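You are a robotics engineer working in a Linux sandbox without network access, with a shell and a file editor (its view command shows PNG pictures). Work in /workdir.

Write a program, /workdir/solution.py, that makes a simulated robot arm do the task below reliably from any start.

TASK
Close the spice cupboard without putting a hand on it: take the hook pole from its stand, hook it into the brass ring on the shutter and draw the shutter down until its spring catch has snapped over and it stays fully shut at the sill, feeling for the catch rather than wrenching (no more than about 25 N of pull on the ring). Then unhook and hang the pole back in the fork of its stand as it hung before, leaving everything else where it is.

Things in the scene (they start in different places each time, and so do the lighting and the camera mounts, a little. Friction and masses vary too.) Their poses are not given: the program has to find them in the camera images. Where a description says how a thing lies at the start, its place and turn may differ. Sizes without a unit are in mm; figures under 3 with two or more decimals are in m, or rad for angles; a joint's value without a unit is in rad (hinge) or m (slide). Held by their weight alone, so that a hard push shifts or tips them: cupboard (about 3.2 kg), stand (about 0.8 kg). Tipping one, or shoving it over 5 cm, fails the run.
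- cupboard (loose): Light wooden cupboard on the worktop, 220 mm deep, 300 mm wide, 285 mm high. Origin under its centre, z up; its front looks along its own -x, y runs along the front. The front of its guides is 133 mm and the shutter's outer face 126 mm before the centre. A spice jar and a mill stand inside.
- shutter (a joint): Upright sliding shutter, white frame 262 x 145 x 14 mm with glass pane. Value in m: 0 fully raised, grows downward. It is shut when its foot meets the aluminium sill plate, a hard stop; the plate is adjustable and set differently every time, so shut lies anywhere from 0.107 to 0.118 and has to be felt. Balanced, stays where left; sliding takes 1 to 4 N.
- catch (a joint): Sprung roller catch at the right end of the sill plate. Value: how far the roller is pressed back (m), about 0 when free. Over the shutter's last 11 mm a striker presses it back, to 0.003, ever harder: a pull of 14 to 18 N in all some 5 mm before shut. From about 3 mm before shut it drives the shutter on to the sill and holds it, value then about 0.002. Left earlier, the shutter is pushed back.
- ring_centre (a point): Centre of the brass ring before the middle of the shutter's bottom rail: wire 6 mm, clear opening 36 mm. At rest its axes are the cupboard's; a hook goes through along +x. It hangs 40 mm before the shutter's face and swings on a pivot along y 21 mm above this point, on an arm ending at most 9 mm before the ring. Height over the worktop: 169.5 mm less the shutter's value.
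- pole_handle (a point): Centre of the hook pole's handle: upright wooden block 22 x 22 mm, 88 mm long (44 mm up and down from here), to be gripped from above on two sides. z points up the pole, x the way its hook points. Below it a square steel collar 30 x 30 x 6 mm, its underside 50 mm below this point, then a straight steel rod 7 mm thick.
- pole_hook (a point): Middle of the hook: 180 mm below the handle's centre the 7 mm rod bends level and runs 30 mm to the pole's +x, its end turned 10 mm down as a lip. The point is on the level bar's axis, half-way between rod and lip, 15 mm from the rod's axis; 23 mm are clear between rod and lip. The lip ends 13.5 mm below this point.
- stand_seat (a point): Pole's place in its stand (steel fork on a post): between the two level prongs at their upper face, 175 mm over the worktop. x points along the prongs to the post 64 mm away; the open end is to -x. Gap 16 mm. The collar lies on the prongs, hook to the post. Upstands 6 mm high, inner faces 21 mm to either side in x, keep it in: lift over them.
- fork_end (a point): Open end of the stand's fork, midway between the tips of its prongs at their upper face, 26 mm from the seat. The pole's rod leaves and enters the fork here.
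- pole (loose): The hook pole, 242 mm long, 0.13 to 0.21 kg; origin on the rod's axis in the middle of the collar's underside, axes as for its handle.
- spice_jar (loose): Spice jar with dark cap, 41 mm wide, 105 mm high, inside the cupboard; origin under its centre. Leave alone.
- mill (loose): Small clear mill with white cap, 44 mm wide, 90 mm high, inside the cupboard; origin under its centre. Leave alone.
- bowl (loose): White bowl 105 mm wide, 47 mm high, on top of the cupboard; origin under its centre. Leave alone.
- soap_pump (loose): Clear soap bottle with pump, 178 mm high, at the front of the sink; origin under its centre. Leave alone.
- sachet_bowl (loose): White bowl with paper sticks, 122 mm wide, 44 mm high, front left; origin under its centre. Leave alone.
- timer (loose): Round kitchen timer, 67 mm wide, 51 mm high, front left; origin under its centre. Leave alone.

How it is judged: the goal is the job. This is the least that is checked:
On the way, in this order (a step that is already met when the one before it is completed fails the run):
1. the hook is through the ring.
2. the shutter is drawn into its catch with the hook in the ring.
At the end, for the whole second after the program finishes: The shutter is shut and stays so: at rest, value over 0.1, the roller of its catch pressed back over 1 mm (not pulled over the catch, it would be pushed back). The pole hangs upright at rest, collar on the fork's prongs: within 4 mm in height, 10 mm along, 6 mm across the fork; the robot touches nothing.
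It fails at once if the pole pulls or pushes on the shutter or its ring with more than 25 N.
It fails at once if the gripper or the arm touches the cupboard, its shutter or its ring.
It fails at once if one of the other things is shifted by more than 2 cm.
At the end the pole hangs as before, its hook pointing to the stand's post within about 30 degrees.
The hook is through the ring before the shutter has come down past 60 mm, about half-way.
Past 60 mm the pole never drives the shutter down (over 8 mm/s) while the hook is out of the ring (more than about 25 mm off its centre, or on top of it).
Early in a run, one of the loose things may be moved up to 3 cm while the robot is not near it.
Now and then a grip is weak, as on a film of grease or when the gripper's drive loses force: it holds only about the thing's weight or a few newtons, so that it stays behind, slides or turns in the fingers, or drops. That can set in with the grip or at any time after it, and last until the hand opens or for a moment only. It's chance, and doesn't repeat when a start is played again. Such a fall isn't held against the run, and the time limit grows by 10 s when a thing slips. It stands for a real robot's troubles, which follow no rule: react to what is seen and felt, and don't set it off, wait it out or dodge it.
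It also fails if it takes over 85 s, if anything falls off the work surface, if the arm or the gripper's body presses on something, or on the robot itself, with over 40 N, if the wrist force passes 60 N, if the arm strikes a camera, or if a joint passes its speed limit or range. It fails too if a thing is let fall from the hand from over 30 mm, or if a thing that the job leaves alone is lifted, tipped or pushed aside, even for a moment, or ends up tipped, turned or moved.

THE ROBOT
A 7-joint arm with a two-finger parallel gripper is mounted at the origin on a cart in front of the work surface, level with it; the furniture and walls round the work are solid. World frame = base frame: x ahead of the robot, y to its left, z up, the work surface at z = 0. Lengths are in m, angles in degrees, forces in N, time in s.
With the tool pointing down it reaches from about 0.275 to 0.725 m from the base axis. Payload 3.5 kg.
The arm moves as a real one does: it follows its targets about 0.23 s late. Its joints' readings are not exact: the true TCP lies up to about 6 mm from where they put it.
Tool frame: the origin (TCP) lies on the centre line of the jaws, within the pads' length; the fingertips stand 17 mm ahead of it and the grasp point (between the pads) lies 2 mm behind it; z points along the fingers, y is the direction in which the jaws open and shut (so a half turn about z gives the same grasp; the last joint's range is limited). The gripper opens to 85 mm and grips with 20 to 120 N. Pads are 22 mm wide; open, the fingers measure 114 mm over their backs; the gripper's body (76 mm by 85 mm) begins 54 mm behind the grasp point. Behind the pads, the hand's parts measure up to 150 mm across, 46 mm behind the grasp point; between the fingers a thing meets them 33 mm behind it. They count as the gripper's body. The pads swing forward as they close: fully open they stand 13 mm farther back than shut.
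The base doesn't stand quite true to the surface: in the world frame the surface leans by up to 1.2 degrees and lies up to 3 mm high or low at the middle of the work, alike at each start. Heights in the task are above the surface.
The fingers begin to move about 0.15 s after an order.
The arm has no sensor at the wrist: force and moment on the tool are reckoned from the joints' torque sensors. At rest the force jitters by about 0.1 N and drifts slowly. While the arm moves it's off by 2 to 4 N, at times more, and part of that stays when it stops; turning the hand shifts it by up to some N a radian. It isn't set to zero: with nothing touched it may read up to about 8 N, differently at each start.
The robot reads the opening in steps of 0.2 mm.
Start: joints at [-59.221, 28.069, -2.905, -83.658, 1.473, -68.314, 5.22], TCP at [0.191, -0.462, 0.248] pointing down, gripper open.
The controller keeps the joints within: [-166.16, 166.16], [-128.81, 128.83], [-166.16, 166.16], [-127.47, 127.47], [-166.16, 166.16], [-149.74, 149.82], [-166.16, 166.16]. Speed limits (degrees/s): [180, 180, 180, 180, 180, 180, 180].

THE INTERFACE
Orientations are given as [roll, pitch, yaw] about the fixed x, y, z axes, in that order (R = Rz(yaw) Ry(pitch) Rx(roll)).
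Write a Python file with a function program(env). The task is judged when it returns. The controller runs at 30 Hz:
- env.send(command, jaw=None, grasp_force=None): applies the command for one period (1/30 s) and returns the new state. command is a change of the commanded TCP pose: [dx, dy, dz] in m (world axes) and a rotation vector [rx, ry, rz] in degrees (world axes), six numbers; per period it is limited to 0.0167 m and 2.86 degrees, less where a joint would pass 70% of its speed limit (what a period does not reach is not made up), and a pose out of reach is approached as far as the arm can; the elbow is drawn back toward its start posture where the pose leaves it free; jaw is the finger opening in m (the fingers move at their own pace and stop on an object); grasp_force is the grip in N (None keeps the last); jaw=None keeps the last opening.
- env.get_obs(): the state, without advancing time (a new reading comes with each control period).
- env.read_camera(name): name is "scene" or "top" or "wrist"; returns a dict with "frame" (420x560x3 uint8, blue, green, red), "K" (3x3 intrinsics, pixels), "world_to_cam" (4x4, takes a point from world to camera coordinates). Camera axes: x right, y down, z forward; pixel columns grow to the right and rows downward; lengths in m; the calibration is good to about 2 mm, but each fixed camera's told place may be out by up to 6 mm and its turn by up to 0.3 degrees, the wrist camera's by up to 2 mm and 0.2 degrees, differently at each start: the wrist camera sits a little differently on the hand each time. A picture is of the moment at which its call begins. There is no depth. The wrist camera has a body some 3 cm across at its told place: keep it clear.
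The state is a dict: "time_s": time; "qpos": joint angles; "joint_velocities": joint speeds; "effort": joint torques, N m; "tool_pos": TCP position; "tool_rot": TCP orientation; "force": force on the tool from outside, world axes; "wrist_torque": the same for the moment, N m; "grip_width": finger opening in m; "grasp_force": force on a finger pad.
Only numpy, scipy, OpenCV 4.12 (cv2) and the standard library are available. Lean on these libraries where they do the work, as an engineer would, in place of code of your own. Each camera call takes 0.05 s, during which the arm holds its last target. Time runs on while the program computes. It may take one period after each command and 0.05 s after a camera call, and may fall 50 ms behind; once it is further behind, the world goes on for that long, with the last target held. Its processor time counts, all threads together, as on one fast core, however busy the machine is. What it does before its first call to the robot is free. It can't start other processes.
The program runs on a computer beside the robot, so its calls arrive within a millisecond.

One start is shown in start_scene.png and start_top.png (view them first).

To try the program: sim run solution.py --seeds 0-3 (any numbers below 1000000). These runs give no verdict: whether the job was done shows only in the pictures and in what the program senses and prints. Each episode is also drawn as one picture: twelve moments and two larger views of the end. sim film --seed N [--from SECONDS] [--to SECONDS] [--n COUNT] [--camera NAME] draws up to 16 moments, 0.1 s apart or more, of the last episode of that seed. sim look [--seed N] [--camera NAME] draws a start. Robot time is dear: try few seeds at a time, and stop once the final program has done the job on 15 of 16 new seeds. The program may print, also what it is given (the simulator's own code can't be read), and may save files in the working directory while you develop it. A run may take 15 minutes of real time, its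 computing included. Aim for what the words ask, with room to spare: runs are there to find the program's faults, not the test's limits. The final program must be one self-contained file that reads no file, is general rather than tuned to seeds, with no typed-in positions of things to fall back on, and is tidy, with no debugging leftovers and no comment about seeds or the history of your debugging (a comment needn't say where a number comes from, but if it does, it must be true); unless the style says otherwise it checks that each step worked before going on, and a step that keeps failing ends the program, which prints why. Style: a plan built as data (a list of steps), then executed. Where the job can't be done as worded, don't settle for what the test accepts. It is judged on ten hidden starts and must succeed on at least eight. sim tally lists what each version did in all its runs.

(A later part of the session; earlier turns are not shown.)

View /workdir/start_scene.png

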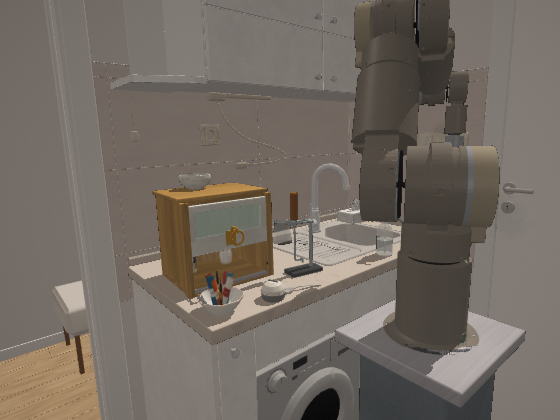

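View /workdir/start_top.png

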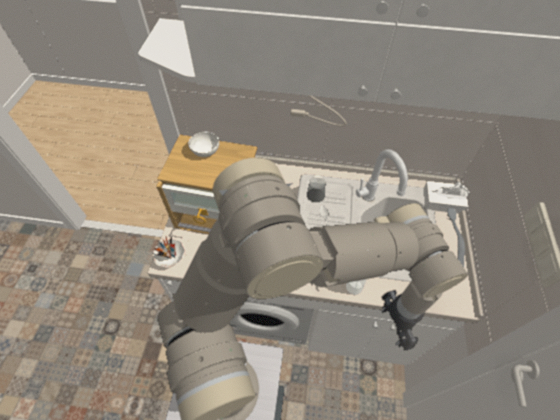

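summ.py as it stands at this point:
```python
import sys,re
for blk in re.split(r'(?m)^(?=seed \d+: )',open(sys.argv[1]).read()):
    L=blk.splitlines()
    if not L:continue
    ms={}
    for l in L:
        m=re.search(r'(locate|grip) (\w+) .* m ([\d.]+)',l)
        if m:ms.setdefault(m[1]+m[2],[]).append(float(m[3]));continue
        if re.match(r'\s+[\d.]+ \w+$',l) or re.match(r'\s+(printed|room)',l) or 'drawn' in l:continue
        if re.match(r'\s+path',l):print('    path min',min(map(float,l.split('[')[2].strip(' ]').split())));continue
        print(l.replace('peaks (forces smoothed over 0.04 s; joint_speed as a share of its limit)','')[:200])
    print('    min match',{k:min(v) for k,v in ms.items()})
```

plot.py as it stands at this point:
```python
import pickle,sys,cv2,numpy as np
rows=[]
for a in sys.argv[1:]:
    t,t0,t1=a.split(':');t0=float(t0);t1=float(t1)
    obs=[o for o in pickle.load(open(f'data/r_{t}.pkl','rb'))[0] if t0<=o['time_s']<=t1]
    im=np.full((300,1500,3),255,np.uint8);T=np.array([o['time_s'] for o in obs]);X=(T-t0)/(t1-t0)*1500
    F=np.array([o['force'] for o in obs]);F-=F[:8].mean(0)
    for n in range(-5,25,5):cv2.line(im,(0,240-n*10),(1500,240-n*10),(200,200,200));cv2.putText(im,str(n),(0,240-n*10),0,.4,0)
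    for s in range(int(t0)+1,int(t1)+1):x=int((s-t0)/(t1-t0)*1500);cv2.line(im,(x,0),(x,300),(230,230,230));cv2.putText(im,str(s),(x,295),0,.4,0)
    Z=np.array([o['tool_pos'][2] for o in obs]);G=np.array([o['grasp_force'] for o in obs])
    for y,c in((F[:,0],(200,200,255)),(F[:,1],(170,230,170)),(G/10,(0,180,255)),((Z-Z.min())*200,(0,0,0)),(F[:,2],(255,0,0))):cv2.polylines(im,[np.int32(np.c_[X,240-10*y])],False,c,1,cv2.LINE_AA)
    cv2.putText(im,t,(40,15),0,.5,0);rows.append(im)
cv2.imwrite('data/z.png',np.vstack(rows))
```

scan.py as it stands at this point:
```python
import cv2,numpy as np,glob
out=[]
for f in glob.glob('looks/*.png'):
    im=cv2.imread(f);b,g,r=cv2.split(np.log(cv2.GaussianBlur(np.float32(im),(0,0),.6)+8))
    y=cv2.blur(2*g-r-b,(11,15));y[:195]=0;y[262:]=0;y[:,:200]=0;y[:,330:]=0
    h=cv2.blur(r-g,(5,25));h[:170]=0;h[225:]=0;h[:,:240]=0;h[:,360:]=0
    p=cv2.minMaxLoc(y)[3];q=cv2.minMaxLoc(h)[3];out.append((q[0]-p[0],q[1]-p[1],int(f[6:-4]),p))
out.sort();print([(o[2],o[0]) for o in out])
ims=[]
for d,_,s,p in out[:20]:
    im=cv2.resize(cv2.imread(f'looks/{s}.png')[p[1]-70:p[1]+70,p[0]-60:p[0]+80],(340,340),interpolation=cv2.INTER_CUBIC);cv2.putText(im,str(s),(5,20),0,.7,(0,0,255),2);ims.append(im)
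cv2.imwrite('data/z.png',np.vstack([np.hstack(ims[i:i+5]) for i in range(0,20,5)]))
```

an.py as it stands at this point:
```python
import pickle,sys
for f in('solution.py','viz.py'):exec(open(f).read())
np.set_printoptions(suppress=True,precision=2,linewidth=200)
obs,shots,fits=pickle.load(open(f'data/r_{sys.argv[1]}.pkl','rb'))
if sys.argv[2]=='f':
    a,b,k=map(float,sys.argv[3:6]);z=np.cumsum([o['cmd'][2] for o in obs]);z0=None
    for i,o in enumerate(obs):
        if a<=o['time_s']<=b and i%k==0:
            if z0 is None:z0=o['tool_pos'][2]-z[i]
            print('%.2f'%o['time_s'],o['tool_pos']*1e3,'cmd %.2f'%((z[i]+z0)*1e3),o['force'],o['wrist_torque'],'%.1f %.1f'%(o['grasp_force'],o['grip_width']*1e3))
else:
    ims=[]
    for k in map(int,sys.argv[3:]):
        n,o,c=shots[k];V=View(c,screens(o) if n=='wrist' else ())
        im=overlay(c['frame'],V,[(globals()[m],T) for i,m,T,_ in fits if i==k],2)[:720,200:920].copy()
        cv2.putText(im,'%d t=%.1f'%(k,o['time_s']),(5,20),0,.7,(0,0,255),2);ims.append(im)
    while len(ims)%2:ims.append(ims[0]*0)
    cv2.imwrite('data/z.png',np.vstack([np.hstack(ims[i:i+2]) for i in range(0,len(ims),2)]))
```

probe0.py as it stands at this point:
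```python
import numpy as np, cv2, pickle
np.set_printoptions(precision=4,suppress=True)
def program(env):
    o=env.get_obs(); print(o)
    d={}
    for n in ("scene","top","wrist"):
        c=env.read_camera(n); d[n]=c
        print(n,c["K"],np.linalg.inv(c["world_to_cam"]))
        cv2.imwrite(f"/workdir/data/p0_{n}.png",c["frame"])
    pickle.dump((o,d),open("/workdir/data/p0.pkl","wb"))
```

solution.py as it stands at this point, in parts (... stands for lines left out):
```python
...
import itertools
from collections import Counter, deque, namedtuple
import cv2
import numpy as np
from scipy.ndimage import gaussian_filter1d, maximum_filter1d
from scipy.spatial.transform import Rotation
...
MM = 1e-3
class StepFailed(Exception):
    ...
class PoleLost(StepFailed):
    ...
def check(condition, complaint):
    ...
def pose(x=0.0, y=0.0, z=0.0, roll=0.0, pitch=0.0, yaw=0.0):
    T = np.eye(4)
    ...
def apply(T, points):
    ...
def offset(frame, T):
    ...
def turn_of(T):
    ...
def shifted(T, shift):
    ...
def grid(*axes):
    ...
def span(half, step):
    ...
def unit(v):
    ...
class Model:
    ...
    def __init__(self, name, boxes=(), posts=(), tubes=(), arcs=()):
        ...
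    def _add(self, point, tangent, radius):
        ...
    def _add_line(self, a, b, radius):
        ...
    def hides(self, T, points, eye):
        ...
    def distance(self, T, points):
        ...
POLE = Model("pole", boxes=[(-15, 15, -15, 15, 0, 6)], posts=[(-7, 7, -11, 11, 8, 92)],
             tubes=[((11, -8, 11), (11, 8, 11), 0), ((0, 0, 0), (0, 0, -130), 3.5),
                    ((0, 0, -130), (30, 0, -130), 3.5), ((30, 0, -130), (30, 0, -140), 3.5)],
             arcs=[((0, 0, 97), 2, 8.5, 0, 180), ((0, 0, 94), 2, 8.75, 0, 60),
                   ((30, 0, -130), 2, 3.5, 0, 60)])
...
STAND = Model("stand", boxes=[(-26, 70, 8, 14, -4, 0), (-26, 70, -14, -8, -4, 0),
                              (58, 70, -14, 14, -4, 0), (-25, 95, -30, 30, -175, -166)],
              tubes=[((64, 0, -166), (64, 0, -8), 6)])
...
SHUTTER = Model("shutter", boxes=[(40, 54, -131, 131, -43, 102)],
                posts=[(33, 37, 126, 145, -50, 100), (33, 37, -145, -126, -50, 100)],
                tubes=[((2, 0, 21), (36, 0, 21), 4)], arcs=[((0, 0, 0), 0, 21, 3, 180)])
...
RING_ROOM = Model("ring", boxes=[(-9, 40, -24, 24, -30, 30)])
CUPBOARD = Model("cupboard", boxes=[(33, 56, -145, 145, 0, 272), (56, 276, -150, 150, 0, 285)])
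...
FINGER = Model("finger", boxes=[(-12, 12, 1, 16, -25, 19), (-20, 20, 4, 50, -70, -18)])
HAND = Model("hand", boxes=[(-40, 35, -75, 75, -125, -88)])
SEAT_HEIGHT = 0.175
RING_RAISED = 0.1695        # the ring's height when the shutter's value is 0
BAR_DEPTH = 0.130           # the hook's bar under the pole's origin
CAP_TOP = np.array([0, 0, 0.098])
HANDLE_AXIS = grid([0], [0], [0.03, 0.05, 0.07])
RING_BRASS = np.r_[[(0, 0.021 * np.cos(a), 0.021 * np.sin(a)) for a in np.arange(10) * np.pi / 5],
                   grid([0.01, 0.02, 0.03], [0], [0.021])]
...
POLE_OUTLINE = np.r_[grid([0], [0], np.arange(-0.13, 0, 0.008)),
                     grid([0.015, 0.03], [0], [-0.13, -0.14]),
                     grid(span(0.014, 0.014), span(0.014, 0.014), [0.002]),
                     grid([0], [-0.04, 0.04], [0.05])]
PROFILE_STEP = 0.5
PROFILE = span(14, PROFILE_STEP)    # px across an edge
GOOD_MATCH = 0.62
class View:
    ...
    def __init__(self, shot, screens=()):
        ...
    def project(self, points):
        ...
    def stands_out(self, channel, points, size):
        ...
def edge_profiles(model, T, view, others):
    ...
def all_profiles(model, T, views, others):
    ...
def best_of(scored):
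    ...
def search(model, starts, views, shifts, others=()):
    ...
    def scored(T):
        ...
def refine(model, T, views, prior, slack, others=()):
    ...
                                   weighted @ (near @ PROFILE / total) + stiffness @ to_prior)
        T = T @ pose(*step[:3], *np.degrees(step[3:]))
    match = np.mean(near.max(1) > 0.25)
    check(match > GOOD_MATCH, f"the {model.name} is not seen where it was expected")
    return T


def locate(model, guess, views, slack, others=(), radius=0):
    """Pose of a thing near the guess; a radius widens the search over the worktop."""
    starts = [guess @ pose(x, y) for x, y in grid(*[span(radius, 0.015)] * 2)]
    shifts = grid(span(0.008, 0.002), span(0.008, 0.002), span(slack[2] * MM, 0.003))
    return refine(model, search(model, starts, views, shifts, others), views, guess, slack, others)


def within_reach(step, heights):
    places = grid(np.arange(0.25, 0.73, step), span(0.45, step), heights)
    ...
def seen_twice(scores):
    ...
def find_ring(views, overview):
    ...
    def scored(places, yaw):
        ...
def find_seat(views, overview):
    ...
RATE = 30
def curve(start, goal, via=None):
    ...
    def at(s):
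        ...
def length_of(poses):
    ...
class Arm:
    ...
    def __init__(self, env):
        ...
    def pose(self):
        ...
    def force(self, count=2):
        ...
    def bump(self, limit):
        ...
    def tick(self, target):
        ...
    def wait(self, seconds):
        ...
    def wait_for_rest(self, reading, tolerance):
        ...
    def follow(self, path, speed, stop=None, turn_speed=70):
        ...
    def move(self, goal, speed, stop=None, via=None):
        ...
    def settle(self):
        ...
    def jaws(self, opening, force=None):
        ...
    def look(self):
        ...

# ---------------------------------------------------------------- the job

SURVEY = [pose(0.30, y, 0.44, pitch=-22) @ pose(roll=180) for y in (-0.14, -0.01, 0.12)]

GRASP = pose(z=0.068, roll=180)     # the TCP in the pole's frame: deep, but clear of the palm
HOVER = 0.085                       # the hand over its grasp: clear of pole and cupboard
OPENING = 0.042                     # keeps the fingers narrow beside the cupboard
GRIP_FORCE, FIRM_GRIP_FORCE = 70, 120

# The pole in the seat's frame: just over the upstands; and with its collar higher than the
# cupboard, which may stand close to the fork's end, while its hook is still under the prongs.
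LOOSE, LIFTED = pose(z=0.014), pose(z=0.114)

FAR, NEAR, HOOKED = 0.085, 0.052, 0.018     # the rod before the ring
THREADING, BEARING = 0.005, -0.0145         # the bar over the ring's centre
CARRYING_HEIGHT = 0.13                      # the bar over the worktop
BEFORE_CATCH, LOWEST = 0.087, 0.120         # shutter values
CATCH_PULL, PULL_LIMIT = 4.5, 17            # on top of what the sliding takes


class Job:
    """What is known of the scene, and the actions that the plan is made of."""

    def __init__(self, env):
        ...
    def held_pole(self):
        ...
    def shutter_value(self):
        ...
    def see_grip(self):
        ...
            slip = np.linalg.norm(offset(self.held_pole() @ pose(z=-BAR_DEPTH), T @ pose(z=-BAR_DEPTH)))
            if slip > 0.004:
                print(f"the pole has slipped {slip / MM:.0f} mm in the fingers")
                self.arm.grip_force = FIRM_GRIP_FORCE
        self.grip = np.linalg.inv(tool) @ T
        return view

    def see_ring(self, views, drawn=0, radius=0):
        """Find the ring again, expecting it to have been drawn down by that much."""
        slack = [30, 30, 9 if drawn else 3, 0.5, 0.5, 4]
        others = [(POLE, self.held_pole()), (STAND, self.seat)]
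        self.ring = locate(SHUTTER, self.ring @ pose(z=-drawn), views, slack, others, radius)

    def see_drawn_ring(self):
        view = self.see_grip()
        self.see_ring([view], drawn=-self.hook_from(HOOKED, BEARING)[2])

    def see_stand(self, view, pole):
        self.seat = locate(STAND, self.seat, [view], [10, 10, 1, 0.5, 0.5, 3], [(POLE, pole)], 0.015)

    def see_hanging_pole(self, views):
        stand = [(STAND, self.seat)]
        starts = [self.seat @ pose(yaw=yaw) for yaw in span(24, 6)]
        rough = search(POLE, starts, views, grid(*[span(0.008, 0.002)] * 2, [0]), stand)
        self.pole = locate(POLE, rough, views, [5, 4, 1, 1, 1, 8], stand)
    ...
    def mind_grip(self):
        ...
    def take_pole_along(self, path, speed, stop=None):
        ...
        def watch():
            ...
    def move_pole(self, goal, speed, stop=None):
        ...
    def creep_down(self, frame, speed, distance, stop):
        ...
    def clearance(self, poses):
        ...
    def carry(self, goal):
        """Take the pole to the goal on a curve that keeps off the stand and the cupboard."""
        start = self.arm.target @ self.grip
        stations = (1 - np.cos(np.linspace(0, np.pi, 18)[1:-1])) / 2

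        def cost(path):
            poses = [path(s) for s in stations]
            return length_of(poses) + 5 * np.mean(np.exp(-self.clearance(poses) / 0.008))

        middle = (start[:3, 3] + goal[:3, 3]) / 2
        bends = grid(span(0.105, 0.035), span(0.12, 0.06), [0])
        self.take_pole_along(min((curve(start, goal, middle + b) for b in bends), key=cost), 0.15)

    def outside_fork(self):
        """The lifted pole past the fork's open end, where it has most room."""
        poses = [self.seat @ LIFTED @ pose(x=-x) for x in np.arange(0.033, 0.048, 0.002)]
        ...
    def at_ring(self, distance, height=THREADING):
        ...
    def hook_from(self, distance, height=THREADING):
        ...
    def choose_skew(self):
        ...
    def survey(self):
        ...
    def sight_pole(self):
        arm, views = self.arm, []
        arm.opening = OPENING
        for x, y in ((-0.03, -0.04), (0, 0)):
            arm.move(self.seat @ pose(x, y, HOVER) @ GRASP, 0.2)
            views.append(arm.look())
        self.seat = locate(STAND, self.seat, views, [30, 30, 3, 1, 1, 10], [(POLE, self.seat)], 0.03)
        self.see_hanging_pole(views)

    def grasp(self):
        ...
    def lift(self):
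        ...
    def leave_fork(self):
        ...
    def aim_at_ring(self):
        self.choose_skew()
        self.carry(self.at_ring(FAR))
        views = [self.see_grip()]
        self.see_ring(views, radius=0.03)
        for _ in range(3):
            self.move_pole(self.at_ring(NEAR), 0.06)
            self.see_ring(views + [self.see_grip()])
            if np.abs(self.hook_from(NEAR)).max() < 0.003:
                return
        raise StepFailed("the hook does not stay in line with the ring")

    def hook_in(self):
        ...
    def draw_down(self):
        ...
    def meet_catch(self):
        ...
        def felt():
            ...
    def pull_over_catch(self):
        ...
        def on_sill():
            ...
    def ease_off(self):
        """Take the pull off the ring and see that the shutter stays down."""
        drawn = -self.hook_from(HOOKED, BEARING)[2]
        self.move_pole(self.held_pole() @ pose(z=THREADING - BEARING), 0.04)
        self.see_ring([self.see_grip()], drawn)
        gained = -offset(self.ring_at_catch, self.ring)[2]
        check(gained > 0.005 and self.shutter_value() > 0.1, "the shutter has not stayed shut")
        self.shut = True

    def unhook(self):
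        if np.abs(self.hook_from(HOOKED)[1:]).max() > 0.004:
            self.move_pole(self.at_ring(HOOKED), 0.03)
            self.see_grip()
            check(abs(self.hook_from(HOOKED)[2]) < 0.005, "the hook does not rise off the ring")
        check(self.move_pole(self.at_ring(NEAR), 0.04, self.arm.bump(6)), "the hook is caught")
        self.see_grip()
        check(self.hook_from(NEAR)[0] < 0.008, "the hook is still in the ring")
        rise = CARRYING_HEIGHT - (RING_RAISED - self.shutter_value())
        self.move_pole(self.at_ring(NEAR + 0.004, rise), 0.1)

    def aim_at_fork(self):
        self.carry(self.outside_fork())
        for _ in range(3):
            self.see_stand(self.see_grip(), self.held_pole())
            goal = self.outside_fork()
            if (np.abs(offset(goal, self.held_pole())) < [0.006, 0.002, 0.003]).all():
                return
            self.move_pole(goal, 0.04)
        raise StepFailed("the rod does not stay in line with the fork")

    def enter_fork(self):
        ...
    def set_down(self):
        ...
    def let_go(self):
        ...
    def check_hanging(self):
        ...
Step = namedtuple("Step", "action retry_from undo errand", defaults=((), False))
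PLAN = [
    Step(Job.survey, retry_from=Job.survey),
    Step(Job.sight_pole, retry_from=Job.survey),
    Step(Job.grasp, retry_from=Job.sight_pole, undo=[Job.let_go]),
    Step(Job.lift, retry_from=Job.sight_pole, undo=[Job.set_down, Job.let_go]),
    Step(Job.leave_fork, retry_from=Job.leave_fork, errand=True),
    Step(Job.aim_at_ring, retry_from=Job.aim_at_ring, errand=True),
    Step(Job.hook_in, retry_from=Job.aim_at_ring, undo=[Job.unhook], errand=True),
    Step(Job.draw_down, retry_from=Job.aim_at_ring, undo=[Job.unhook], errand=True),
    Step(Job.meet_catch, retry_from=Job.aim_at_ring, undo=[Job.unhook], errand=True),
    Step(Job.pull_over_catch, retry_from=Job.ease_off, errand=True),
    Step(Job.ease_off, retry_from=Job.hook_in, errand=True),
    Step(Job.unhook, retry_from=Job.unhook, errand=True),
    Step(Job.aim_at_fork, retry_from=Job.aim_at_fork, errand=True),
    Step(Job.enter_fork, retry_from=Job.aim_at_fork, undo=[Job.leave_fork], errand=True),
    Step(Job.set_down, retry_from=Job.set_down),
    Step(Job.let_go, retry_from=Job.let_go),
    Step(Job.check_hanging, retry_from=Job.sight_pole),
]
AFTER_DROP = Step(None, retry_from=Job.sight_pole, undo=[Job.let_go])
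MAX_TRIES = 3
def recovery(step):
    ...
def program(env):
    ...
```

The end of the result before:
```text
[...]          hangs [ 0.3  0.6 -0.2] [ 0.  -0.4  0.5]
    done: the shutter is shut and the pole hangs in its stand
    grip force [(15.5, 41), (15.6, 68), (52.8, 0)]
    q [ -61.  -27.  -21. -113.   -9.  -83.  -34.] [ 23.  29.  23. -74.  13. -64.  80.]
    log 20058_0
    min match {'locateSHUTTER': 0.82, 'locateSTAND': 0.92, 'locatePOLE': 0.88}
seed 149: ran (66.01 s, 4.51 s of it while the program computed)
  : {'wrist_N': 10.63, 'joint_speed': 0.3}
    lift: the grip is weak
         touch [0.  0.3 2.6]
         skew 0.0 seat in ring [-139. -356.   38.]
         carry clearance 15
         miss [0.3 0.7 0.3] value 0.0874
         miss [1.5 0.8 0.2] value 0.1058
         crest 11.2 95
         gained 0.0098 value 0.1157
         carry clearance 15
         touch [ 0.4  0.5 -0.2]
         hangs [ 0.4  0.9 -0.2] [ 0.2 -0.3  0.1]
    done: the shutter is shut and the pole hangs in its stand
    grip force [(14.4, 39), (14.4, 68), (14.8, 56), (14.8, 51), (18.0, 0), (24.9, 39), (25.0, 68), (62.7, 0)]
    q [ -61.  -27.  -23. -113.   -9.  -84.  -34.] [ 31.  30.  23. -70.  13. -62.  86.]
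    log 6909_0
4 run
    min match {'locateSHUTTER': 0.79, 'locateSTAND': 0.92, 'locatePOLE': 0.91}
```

```bash
cd /workdir; awk '/^seed 116: /,/^seed 121: /' data/o2.txt | grep -E "SHUTTER|^ +[0-9.]+ [a-z_]+$" | cut -c1-150; python3 an.py 1886_0 i 9 10 13 14; cp data/z.png data/z2.png
for s in 20 21 22 23 24 25 27; do p=$(sim look --seed $s | awk '{print $2}'); mv $p looks/$s.png; done; for s in 1 3 4 12; do cp pics/look_$s.png looks/$s.png; done
python3 - <<'E'
import cv2,numpy as np,pickle
M={1:'858_0',2:'2164_1',3:'20379_0',4:'59403_0',6:'11988_0',12:'32284_0',20:'44169_0',21:'37183_0',22:'12270_0',23:'48269_0',24:'5630_0',25:'16134_0',26:'20048_1',27:'6391_0',116:'1886_0',121:'20058_0',149:'6909_0'}
ims=[]
for s,t in M.items():
    sh=[c for n,o,c in pickle.load(open(f'data/r_{t}.pkl','rb'))[1] if n=='scene'][0]['frame']
    a=cv2.imread(f'looks/{s}.png');g=lambda x:cv2.cvtColor(x,cv2.COLOR_BGR2GRAY)
    im=cv2.merge([g(a),g(a),g(sh)])[150:330,140:420].copy();cv2.putText(im,str(s),(5,20),0,.6,(0,255,255),2);ims.append(im)
ims+= [ims[0]*0]*3
cv2.imwrite('data/z.png',np.vstack([np.hstack(ims[i:i+5]) for i in range(0,20,5)]))
E
```

View /workdir/data/z2.png

View /workdir/data/z.png

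```text
    0.00 survey
       6.6 locate SHUTTER [549.6  61.4 133.7] [-1.  -1.6 -2.7] d [-1.4  0.3  3.7] [-1.  -1.6  0.3] m 0.78
    6.57 sight_pole
    11.33 grasp
    14.49 lift
    17.65 leave_fork
    19.43 aim_at_ring
       21.8 locate SHUTTER [547.2  59.5 132.2] [-0.9 -1.2 -2.5] d [-2.3 -2.  -1.4] [0.  0.4 0.2] m 0.93
       23.3 locate SHUTTER [547.7  59.9 131. ] [-0.8 -1.2 -2.4] d [ 0.5  0.4 -1.2] [0.1 0.  0.1] m 0.93
    23.34 hook_in
    24.99 draw_down
       28.5 locate SHUTTER [548.4  59.2  80.5] [-0.9 -1.2 -2.3] d [-0.3  0.1  1.1] [-0.   0.   0.1] m 0.82
    28.50 meet_catch
       30.9 locate SHUTTER [548.7  59.4  68. ] [-0.9 -1.2 -2.3] d [ 0.   0.3 -0.8] [-0. -0. -0.] m 0.84
    30.95 pull_over_catch
    34.35 ease_off
       35.5 locate SHUTTER [548.7  58.8  61.2] [-0.9 -1.3 -2.2] d [-0.2 -0.5  1.8] [-0.  -0.1  0.1] m 0.80
    35.48 unhook
    38.82 aim_at_fork
    40.88 enter_fork
    42.67 set_down
    47.63 let_go
    49.60 check_hanging
```

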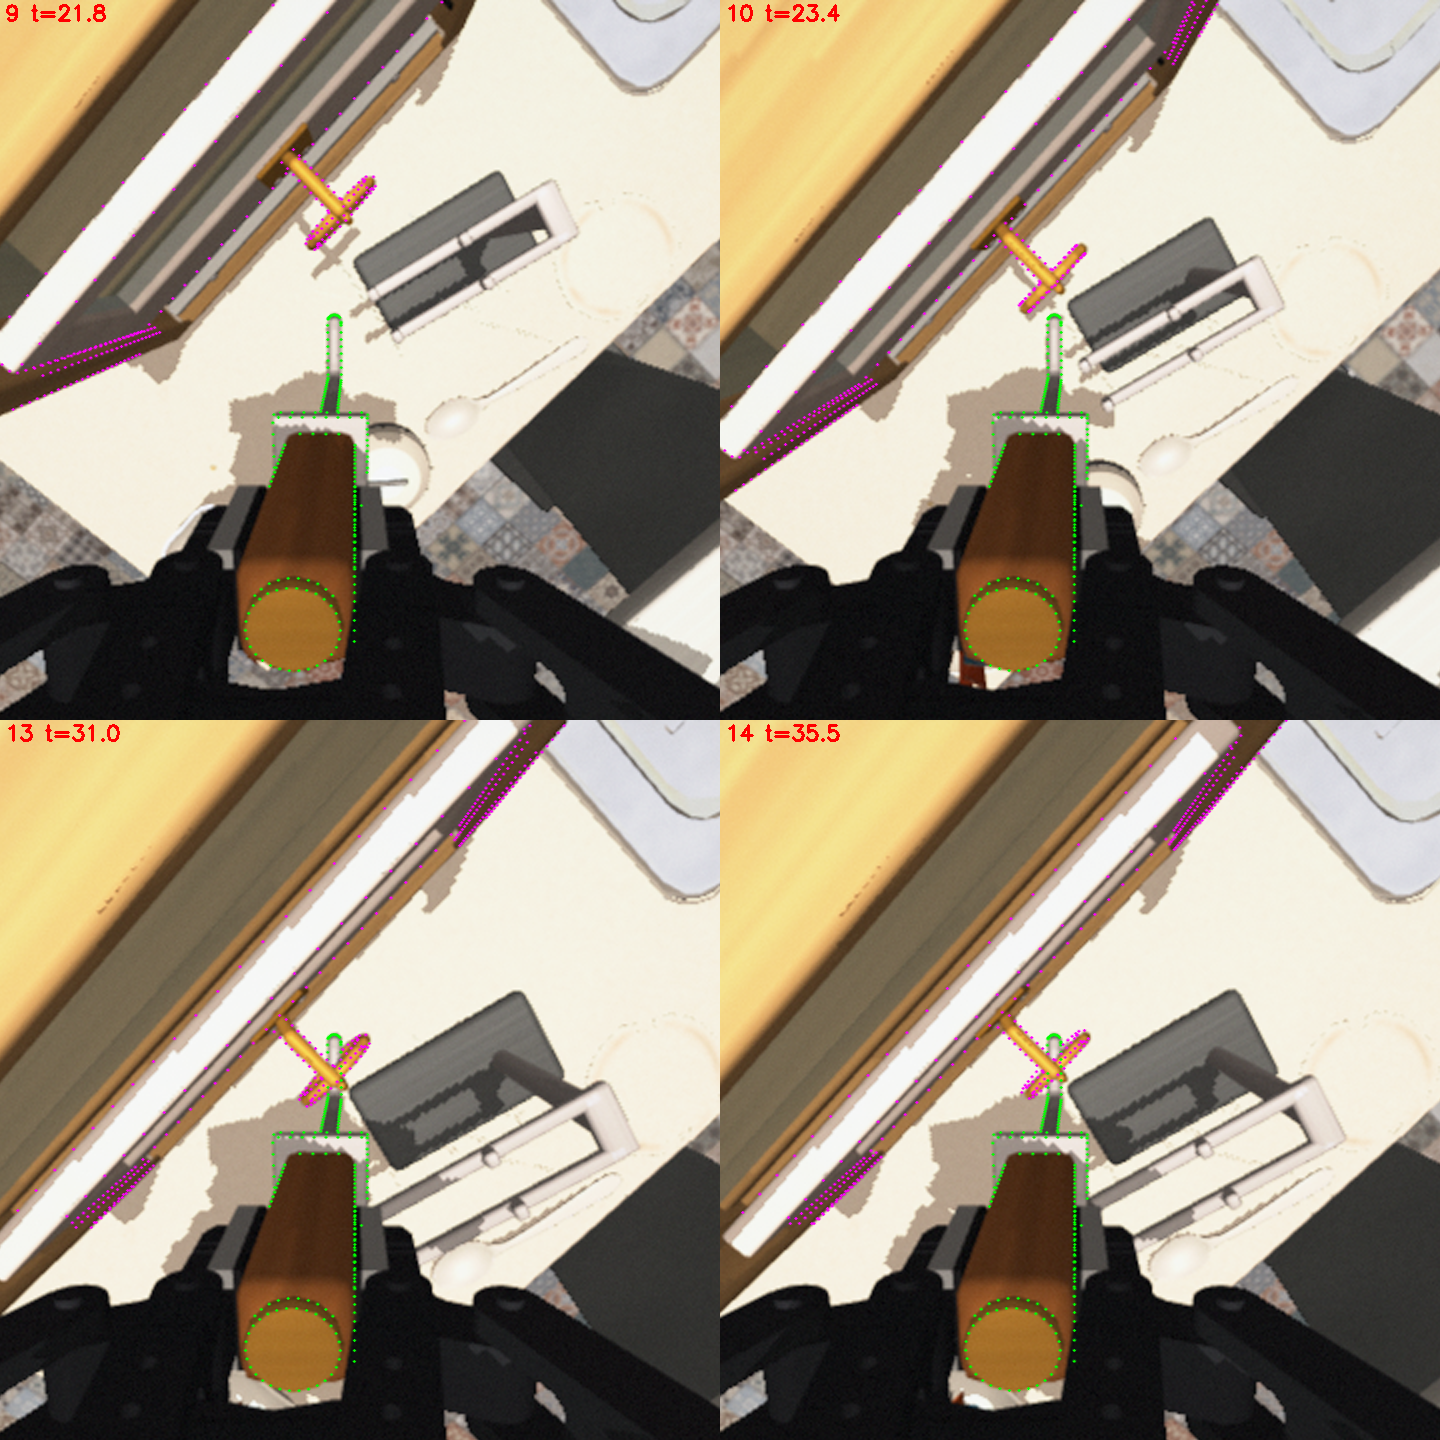

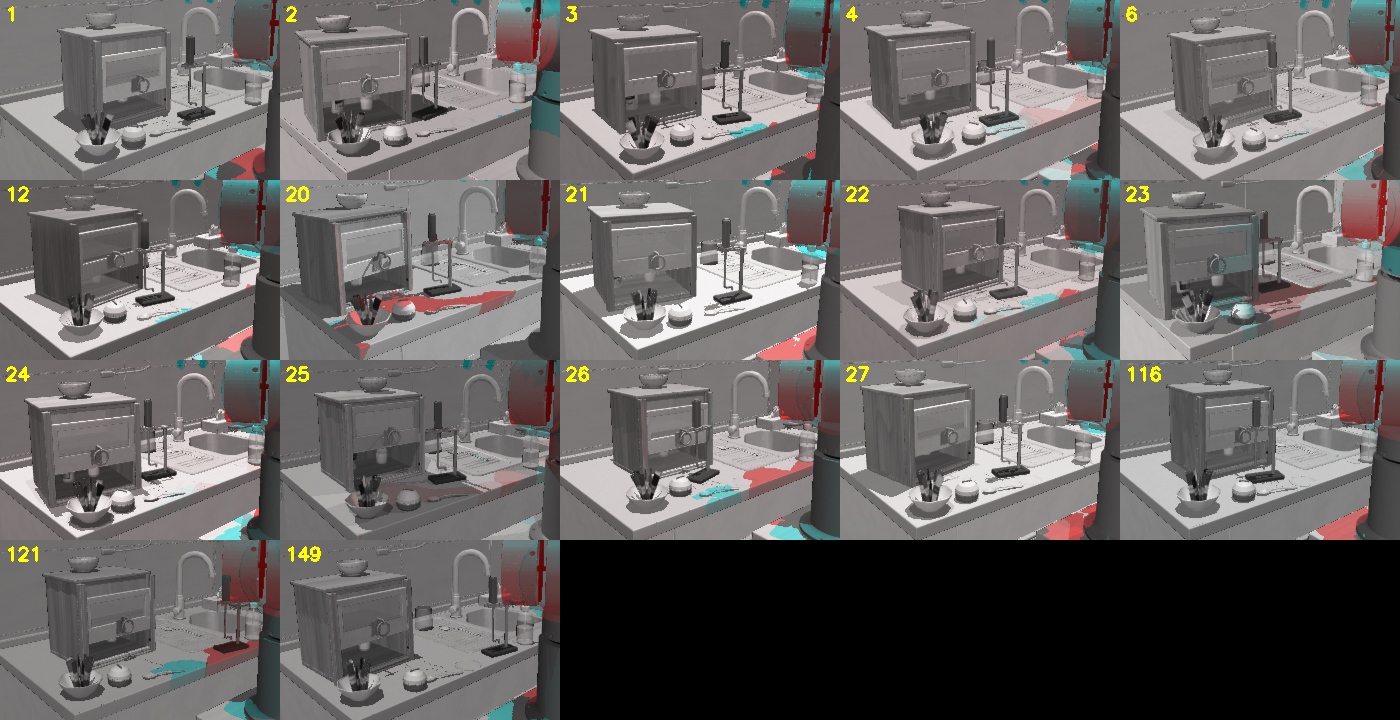

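```bash
cd /workdir; sed -i 's/check(gained > 0.005 and/check(gained > 0.004 and/' solution.py
cat > inj_a.py <<'E'
def _drop(job):
    job.arm.jaws(0.03);job.arm.jaws(0,70)
HOOKS['lift']=_drop
E
cat > inj_b.py <<'E'
_cd=Job.creep_down;_once=[1]
def _c(s,frame,speed,distance,stop):
    if speed==0.003 and _once:
        _once.pop();_cd(s,frame,speed,0.002,stop);return True
    return _cd(s,frame,speed,distance,stop)
Job.creep_down=_c
def _f(job):raise StepFailed('injected')
HOOKS['check_hanging']=_f
E
cat > inj_c.py <<'E'
def _weak(job):
    a=job.arm;a.opening=0.0205
    for i in range(60):
        g=a.state['grasp_force']
        if g<3.5:break
        a.opening+=0.00015 if g>20 else 0.00004 if g>7 else 0.000015;a.wait(0.2)
    a.wait(.3);print('weak',i,a.opening,a.state['grasp_force'])
HOOKS['hook_in']=_weak
E
for k in a b c; do cat solution.py devtail.py inj_$k.py > dev_$k.py; done
sim run dev_a.py --seeds 30 > data/oa.txt 2>&1; sim run dev_b.py --seeds 31 > data/ob.txt 2>&1; sim run dev_c.py --seeds 32 > data/oc.txt 2>&1; for k in a b c; do python3 summ.py data/o$k.txt; done
```

```text
seed 30: ran (64.81 s, 4.72 s of it while the program computed)
  : {'wrist_N': 10.91, 'joint_speed': 0.32}
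    leave_fork: the pole has left the hand
         skew 0.0 seat in ring [ -74. -160.   42.]
         carry clearance 15
         miss [0.6 0.9 0.9] value 0.0879
         miss [1.1 0.9 0.7] value 0.1040
         crest 12.3 97
         gained 0.0100 value 0.1139
         carry clearance 15
         touch [ 0.2  0.3 -1. ]
         hangs [ 0.2  0.9 -0.2] [ 0.3 -0.4 -0.7]
    done: the shutter is shut and the pole hangs in its stand
    grip force [(13.8, 40), (13.9, 68), (17.5, 0), (24.6, 40), (24.6, 68), (61.5, 0)]
    q [ -61.  -27.  -22. -113.   -9.  -81.  -34.] [ 28.  28.  23. -79.  13. -61.  93.]
    log 18271_0
1 run
    min match {'locateSHUTTER': 0.85, 'locateSTAND': 0.91, 'locatePOLE': 0.9}
seed 31: ran (73.38 s, 5.52 s of it while the program computed)
  : {'wrist_N': 11.18, 'joint_speed': 0.33}
         skew 0.0 seat in ring [-150. -121.   50.]
         carry clearance 15
         miss [0.7 0.1 0.5] value 0.0877
         miss [1.2 0.1 0.4] value 0.0991
         crest 9.4 20
    ease_off: the shutter has not stayed shut
         miss [ 1.3 -0.1  0.1] value 0.0983
         crest 14.9 99
         gained 0.0106 value 0.1089
         carry clearance 15
         touch [0.2 0.5 2.2]
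         hangs [-0.5  0.5 -0.1] [ 0.2 -0.4 -0.5]
    check_hanging: injected
         touch [0.5 0.  1. ]
         hangs [-0.2  0.2 -0.2] [ 0.2 -0.3 -1.3]
    done: the shutter is shut and the pole hangs in its stand
    grip force [(13.9, 40), (13.9, 68), (55.4, 0), (62.3, 40), (62.4, 68), (70.1, 0)]
    q [ -61.  -27.  -20. -113.   -9.  -81.  -34.] [ 23.  32.  23. -71.  13. -61.  98.]
    log 39057_0
1 run
    min match {'locateSHUTTER': 0.81, 'locateSTAND': 0.89, 'locatePOLE': 0.87}
seed 32: ran (67.65 s, 4.55 s of it while the program computed)
  : {'wrist_N': 11.28, 'joint_speed': 0.3}
    the pole has slipped 10 mm in the fingers
    lift: the pole has stayed behind
         touch [0.1 0.5 2.9]
         skew 0.0 seat in ring [  44. -237.   44.]
         carry clearance 13
    weak 16 0.021945000000000003 3.476892225444317
         miss [-0.2  0.9  1.3] value 0.0876
         miss [0.4 0.8 1.1] value 0.1087
         crest 12.0 95
         gained 0.0096 value 0.1183
         carry clearance 13
         touch [0.  0.4 1.4]
         hangs [-0.6  0.7 -0.3] [ 0.1 -0.1 -0.5]
    done: the shutter is shut and the pole hangs in its stand
    grip force [(14.0, 40), (14.0, 68), (14.4, 6), (17.1, 0), (24.0, 39), (24.1, 68), (36.1, 62), (36.3, 52), (36.5, 42), (36.7, 32), (36.9, 23)]
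    q [ -61.  -27.  -16. -113.  -10.  -84.  -34.] [ 40.  30.  23. -68.  13. -65. 107.]
    log 23290_0
1 run
    min match {'locateSHUTTER': 0.76, 'locateSTAND': 0.91, 'locatePOLE': 0.89}
```

```bash
cd /workdir; python3 plot.py 23290_0:13:24 23290_0:35:55; grep -E "POLE|^ +[0-9.]+ [a-z_]+$" data/oc.txt | cut -c1-140 | tail -32
```

View /workdir/data/z.png

```text
    16.88 let_go
    18.78 sight_pole
       21.3 locate POLE [494.3 -18.2 175.1] [  1.2  -0.4 -96.5] d [0.2 0.7 0.1] [ 0.1 -0.2 -0.1] m 0.90
    21.33 grasp
       24.1 locate POLE [494.8 -18.9 175.9] [  1.   -0.3 -96.1] d [-0.7  0.2 -0.8] [-0.2  0.1  0.4] m 0.99
    24.15 lift
       25.3 locate POLE [492.9 -20.3 188. ] [  1.1  -0.6 -96.4] d [0.6 0.2 0.1] [-0.2 -0.4  0.3] m 0.97
       27.2 locate POLE [491.5 -18.8 289.6] [  1.1   0.4 -96.3] d [0.2 0.3 0.7] [-0.1  0.1  0.3] m 1.00
    27.22 leave_fork
    28.96 aim_at_ring
       31.6 locate POLE [402.9 235.1 263.5] [ 0.1 -1.8 -9.5] d [-0.6  0.3 -1.4] [-0.2 -0.3  0.3] m 0.98
       33.2 locate POLE [432.3 231.1 268.7] [ -0.   -1.2 -10.3] d [ 0.4  0.3 -0. ] [-0.2 -0.3  0.2] m 0.99
    33.19 hook_in
       35.1 locate POLE [466.3 224.7 270.3] [ -0.1  -1.1 -10. ] d [0.4 0.4 0.2] [-0.1 -0.2  0.5] m 0.97
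    38.86 draw_down
       42.3 locate POLE [467.4 224.9 197. ] [  0.   -1.1 -10.3] d [ 0.6 -0.5  0.8] [ 0.  -0.1  0.4] m 0.98
    42.26 meet_catch
       46.5 locate POLE [468.4 224.6 175.7] [ -0.1  -1.2 -10.4] d [-1.3  0.3 -3.5] [-0.1 -0.2  0.4] m 0.97
    46.47 pull_over_catch
    49.88 ease_off
       51.0 locate POLE [467.9 224.9 185.3] [  0.   -1.2 -10.4] d [ 0.8 -0.5  1. ] [ 0.1 -0.2  0.4] m 0.98
    51.02 unhook
       52.7 locate POLE [434.2 230.2 184.2] [ -0.1  -1.1 -10.2] d [ 0.7 -0.5  1.1] [ 0.1 -0.1  0.5] m 0.99
    54.44 aim_at_fork
       57.3 locate POLE [496.3  25.  289.6] [  1.1  -0.2 -96.5] d [-0.9  0.5 -3. ] [ 0.1 -0.2  0.4] m 0.97
    57.27 enter_fork
       59.0 locate POLE [491.9 -19.  289. ] [  1.1   0.  -96.2] d [ 0.8 -0.5  1.4] [ 0.1 -0.1  0.5] m 1.00
    59.02 set_down
       61.5 locate POLE [493.2 -20.2 189. ] [  1.1  -0.2 -96.3] d [-1.2  0.4 -3. ] [ 0.1 -0.1  0.5] m 1.00
    64.17 let_go
    66.17 check_hanging
       66.2 locate POLE [494.3 -19.5 175. ] [  1.3  -0.3 -96.9] d [-0.6  0.7 -0.3] [ 0.1 -0.1 -0.5] m 0.98
```

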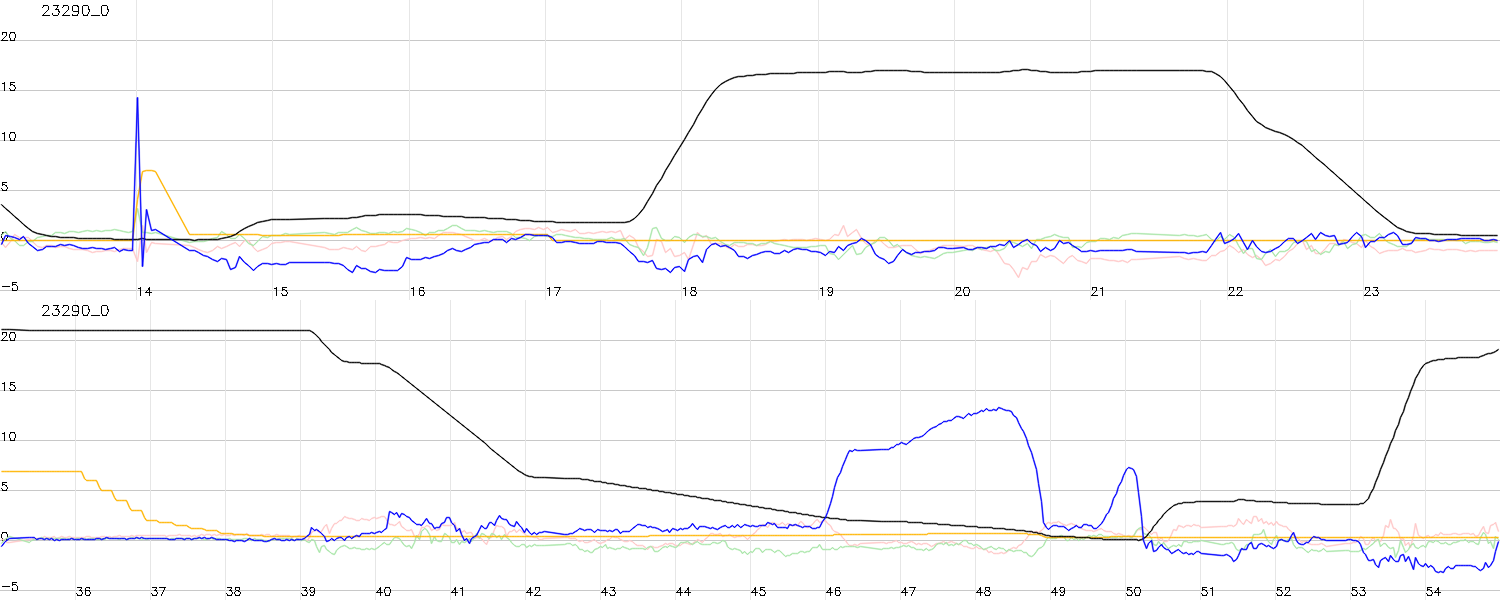

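```bash
cd /workdir; cat > t4.py <<'E'
import pickle,glob,time
for f in('solution.py','viz.py'):exec(open(f).read())
np.set_printoptions(suppress=True,precision=3,linewidth=200)
o,d=pickle.load(open('data/p0.pkl','rb'))
def tri(a,b):
    P=[d[n]['K']@d[n]['world_to_cam'][:3] for n in('scene','top')]
    X=cv2.triangulatePoints(P[0],P[1],np.array(a,float),np.array(b,float));return (X[:3]/X[3]).ravel()
print('knobs',tri((315.75,69.5),(374.5,92)),tri((330.75,71),(408,94.5)),'corner',tri((204.25,73.25),(205.5,85.75)))
BASE=np.r_[grid(np.linspace(-.025,.095,13),[-.03,.03],[-.17]),grid([-.025,.095],span(.03,.01),[-.17])]
HANDPTS=np.r_[grid([-.011,.011],[-.036,.036],[.05,.08]),grid([-.02,.02],[-.05,.05],[.11])]
class E:
    def get_obs(s):return dict(tool_pos=np.zeros(3),tool_rot=np.zeros(3),force=np.zeros(3))
def job(ring,seat):
    j=Job(E());j.ring,j.seat,j.grip=ring,seat,np.linalg.inv(GRASP);return j
def gaps(j):
    u=j.ring@pose(z=j.shutter_value()-RING_RAISED)
    return CUPBOARD.distance(u,apply(j.seat,BASE)).min()*1e3,CUPBOARD.distance(u,apply(j.seat,HANDPTS)).min()*1e3
L=[]
for f in sorted(glob.glob('data/r_*_0.pkl')):
    obs,shots,fits=pickle.load(open(f,'rb'))
    r=[T for i,m,T,q in fits if m=='SHUTTER'][0];s=[T for i,m,T,q in fits if m=='STAND'][0]
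    L.append([*r[:2,3]*1e3,turn_of(r)[2],*s[:2,3]*1e3,turn_of(s)[2],job(r,s).shutter_value()*1e3,*gaps(job(r,s))])
L=np.array(L);print(L[np.argsort(L[:,7])][:6].round());print(L.min(0).round(),L.max(0).round())
rng=np.random.default_rng(0);res=[]
while len(res)<300:
    c=pose(rng.uniform(.61,.73),rng.uniform(.04,.21),0,yaw=rng.uniform(-13,13));ring=c@pose(-.166,0,.1695-rng.uniform(0,.052))
    seat=pose(rng.uniform(.33,.55),rng.uniform(-.2,.06),.175,yaw=rng.uniform(-110,-70))
    j=job(ring,seat)
    if gaps(j)[0]<15 or RING_ROOM.distance(ring,apply(seat,np.r_[STAND.points,POLE.points])).min()<.01:continue
    if gaps(j)[0]>70 and rng.random()>.15:continue
    cl=[]
    j.take_pole_along=lambda path,speed:cl.append(j.clearance([path(x) for x in np.linspace(0,1,80)]).min()*1e3)
    j.choose_skew();j.arm.target=j.outside_fork()@GRASP;j.carry(j.at_ring(FAR))
    j.ring=c@pose(-.166,0,.052)
    room=min(STAND.distance(seat,apply(j.at_ring(*a),POLE_OUTLINE)).min() for a in[(HOOKED,BEARING),(NEAR,THREADING),(.035,THREADING),(NEAR+.004,.078)])*1e3
    j.arm.target=j.at_ring(NEAR+.004,.078)@GRASP;j.carry(j.outside_fork())
    res.append([*cl,room,j.skew,*gaps(j),*offset(ring,seat)[:2]*1e3])
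res=np.array(res)
for k in(0,1,2,5):print(k,'\n',res[np.argsort(res[:,k])][:4].round())
ok=[0,0]
for f in sorted(glob.glob('data/r_*_0.pkl')):
    obs,shots,fits=pickle.load(open(f,'rb'));V=lambda k:View(shots[k][2],screens(shots[k][1]))
    if '2164_0' in f:continue
    i,_,r,_=[x for x in fits if x[1]=='SHUTTER'][1];k,_,s,_=[x for x in fits if x[1]=='STAND'][1];p=[x for x in fits if x[1]=='POLE' and x[0]<=i][-1][2]
    for t in range(3):
        a=rng.uniform(0,6.28);dT=pose(.03*np.cos(a),.03*np.sin(a),yaw=rng.uniform(-3,3))
        for n,(m,T,vs,sl,oth) in enumerate([(SHUTTER,r,[V(i)],[30,30,3,.5,.5,4],[(POLE,p),(STAND,s)]),(STAND,s,[V(k-1),V(k)],[30,30,3,1,1,10],[(POLE,s@dT)])]):
            try:e=np.linalg.norm(offset(T,locate(m,T@dT,vs,sl,oth,.03)))*1e3
            except StepFailed as w:e=-1
            if not 0<=e<2.5:print(f,m.name,round(e,1))
            else:ok[n]+=1
print(ok)
E
python3 t4.py
```

```text
knobs [ 0.633 -0.283  0.664] [ 0.633 -0.366  0.666] corner [0.657 0.168 0.614]
[[ 479.  224.  -11.  502.    9.  -83.   17.   24.   21.]
 [ 559.   51.   -2.  500.   50.  -74.   36.   34.   41.]
 [ 551.   77.   -3.  511.   -0. -104.   46.   35.   20.]
 [ 461.  223.   -9.  542.   -6.  -96.   23.   37.   40.]
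 [ 478.  221.  -11.  542.  -12. -101.   30.   41.   48.]
 [ 532.  177.    8.  510.    5. -104.   28.   43.   35.]]
[ 461.   41.  -11.  398. -252. -107.    5.   24.   20.] [562. 224.  11. 542.  58. -74.  46. 244. 240.]
0 
 [[   0.    2.    2.   45.   49.   32.  -48.   17.]
 [   1.   12.   15.   45.   55.   41.  -59.   -4.]
 [   4.    4.  161.    0.   18.   22.   82. -195.]
 [   5.    1.  152.    0.   18.   27.   51. -198.]]
1 
 [[   5.    1.  152.    0.   18.   27.   51. -198.]
 [   0.    2.    2.   45.   49.   32.  -48.   17.]
 [   7.    2.  162.    0.   27.   37.   69. -203.]
 [   4.    4.  161.    0.   18.   22.   82. -195.]]
2 
 [[  0.   2.   2.  45.  49.  32. -48.  17.]
 [ 15.  14.   4. -45.  50.  35. -53.   4.]
 [ 13.  15.   4. -15.  22.  15. -23. -37.]
 [ 15.  15.  11. -45.  44.  30. -43. -31.]]
5 
 [[  14.   15.  101.    0.   16.    9.  -11. -157.]
 [  13.   15.   98.    0.   16.   10.  -12. -154.]
 [  15.   15.   99.    0.   17.   11.  -13. -158.]
 [  15.   15.  107.    0.   18.   12.  -11. -165.]]
data/r_11988_0.pkl shutter -1
data/r_11988_0.pkl shutter 6.5
data/r_12270_0.pkl shutter -1
data/r_16134_0.pkl shutter -1
data/r_18271_0.pkl shutter -1
data/r_32284_0.pkl shutter -1
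data/r_37183_0.pkl shutter 6.4
data/r_39057_0.pkl shutter 6.7
data/r_39057_0.pkl stand 2.7
data/r_39057_0.pkl shutter 6.7
data/r_39057_0.pkl shutter 10.2
data/r_44169_0.pkl shutter 7.2
data/r_5630_0.pkl shutter 6.7
data/r_5630_0.pkl shutter -1
data/r_59403_0.pkl shutter -1
data/r_59403_0.pkl shutter -1
data/r_6909_0.pkl stand 3.4
data/r_6909_0.pkl stand 3.2
data/r_6909_0.pkl stand 3.1
data/r_858_0.pkl shutter -1
data/r_858_0.pkl shutter -1
[40, 53]
```

```bash
cd /workdir; python3 - <<'E'
s=open('solution.py').read()
def rep(a,b,n=1):
    global s
    assert s.count(a)==n,(a,s.count(a))
    s=s.replace(a,b)
rep('''def locate(model, guess, views, slack, others=(), radius=0):
    """Pose of a thing near the guess; a radius widens the search over the worktop."""
    starts = [guess @ pose(x, y) for x, y in grid(*[span(radius, 0.015)] * 2)]
''','''def locate(model, guess, views, slack, others=(), wide=False):
    """Pose of a thing near the guess; a wide search also finds one that has been moved."""
    moves = grid(span(0.03, 0.015), span(0.03, 0.015), span(6, 3)) if wide else [(0, 0, 0)]
    starts = [guess @ pose(x, y, yaw=yaw) for x, y, yaw in moves if np.hypot(x, y) < 0.035]
''')
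rep("def see_ring(self, views, drawn=0, radius=0):","def see_ring(self, views, drawn=0, wide=False):")
rep("views, slack, others, radius)","views, slack, others, wide)")
rep('''    def see_stand(self, view, pole):
        self.seat = locate(STAND, self.seat, [view], [10, 10, 1, 0.5, 0.5, 3], [(POLE, pole)], 0.015)
''','''    def see_stand(self, view, pole, wide=False):
        slack = [30, 30, 1, 0.5, 0.5, 4]
        self.seat = locate(STAND, self.seat, [view], slack, [(POLE, pole)], wide)
''')
rep("        self.seat = locate(STAND, self.seat, views, [30, 30, 3, 1, 1, 10], [(POLE, self.seat)], 0.03)\n","        self.seat = locate(STAND, self.seat, views, [30, 30, 3, 1, 1, 10], wide=True)\n")
rep("self.see_ring(views, radius=0.03)","self.see_ring(views, wide=True)")
rep('''        for _ in range(3):
            self.see_stand(self.see_grip(), self.held_pole())
            goal''','''        for attempt in range(3):
            self.see_stand(self.see_grip(), self.held_pole(), wide=attempt == 0)
            goal''')
rep("        middle = (start[:3, 3] + goal[:3, 3]) / 2\n","        middle = np.r_[(start[:2, 3] + goal[:2, 3]) / 2, (self.seat @ LIFTED)[2, 3]]\n")
rep("CARRYING_HEIGHT = 0.13                      # the bar over the worktop\n","")
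rep('''        rise = CARRYING_HEIGHT - (RING_RAISED - self.shutter_value())
        self.move_pole(self.at_ring(NEAR + 0.004, rise), 0.1)
''','''        rise = offset(self.at_ring(NEAR, 0), self.seat @ LIFTED)[2]
        self.move_pole(self.at_ring(NEAR + 0.004, rise), 0.12)
''')
rep("OPENING = 0.042 ","OPENING = 0.040 ")
open('solution.py','w').write(s)
t=open('t4.py').read().replace("oth,.03)","oth,True)").replace("[(POLE,s@dT)]","[]").replace(".078",".107").replace("yaw=rng.uniform(-3,3)","yaw=rng.uniform(-6,6)")
open('t4.py','w').write(t)
E
python3 t4.py | tail -n +9
cat > inj_c.py <<'E'
_W=[False];_tick=Arm.tick
def _t2(a,target):
    if _W[0]:a.opening+=np.clip((a.state['grasp_force']-2.2)*4e-6,-2e-5,2e-5)
    _tick(a,target)
Arm.tick=_t2
def _weak(job):
    a=job.arm;a.opening=0.0217;a.wait(.4);_W[0]=True;a.wait(1.5);print('weak',a.opening,a.state['grasp_force']);_W.append(a.opening)
def _end(job):
    _W[0]=False;job.arm.opening=_W[1]-0.00003
HOOKS['hook_in']=_weak;HOOKS['pull_over_catch']=_end
E
cat solution.py devtail.py inj_c.py > dev_c.py;sim run dev_c.py --seeds 33 > data/oc.txt 2>&1; python3 summ.py data/oc.txt
```

```text
0 
 [[   0.    1.    1.   45.   49.   32.  -48.   17.]
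 [   0.   12.   15.   45.   55.   41.  -59.   -4.]
 [   5.    5.  152.    0.   18.   27.   51. -198.]
 [   6.    6.  161.    0.   18.   22.   82. -195.]]
1 
 [[   0.    1.    1.   45.   49.   32.  -48.   17.]
 [   5.    5.  152.    0.   18.   27.   51. -198.]
 [   6.    6.  161.    0.   18.   22.   82. -195.]
 [   7.    7.  158.    0.   16.   14.   62. -200.]]
2 
 [[  0.   1.   1.  45.  49.  32. -48.  17.]
 [ 14.  13.   4. -45.  50.  35. -53.   4.]
 [ 13.  15.   4. -15.  22.  15. -23. -37.]
 [ 15.  14.  11. -45.  44.  30. -43. -31.]]
5 
 [[  13.   15.  101.    0.   16.    9.  -11. -157.]
 [  13.   14.   98.    0.   16.   10.  -12. -154.]
 [  15.   15.   99.    0.   17.   11.  -13. -158.]
 [  15.   15.  107.    0.   18.   12.  -11. -165.]]
data/r_12270_0.pkl shutter -1
data/r_20379_0.pkl shutter -1
data/r_39057_0.pkl shutter 6.3
data/r_39057_0.pkl shutter 6.8
data/r_6909_0.pkl stand 3.2
data/r_6909_0.pkl stand 3.2
data/r_6909_0.pkl stand 3.2
[53, 54]
seed 33: stopped at 68.94 s: the arm or the gripper's body pressed on something with over 40 N (gripper body on pole_c1) (68.94 s, 6.27 s of it while the program computed)
  : {'wrist_N': 14.34, 'joint_speed': 0.38}
    the pole has slipped 10 mm in the fingers
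    lift: the pole has stayed behind
    the pole has slipped 9 mm in the fingers
         touch [ 1.3 -0.   2.6]
    the pole has slipped 14 mm in the fingers
    lift: the pole has stayed behind
         touch [0.1 0.1 0.2]
         skew 0.0 seat in ring [-76. -68.  35.]
         carry clearance 15
    weak 0.021930093367617733 2.038518525660038
    the pole has slipped 16 mm in the fingers
         miss [7.  0.8 0.5] value 0.1016
    the pole has slipped 33 mm in the fingers
         miss [ 0.8  1.6 -3.7] value 0.1125
    grip force [(14.9, 68), (15.3, 5), (27.5, 68), (29.0, 10), (29.2, 86), (29.2, 117), (35.1, 23), (35.2, 0), (42.4, 68), (54.6, 42), (54.6, 21)]
    q [ -61.  -27.   -9. -113.   -9.  -81.  -34.] [ 23.  29.  23. -76.  13. -61. 111.]
    log 7411_0
1 run
    min match {'locateSHUTTER': 0.84, 'locateSTAND': 0.82, 'locatePOLE': 0.66}
```

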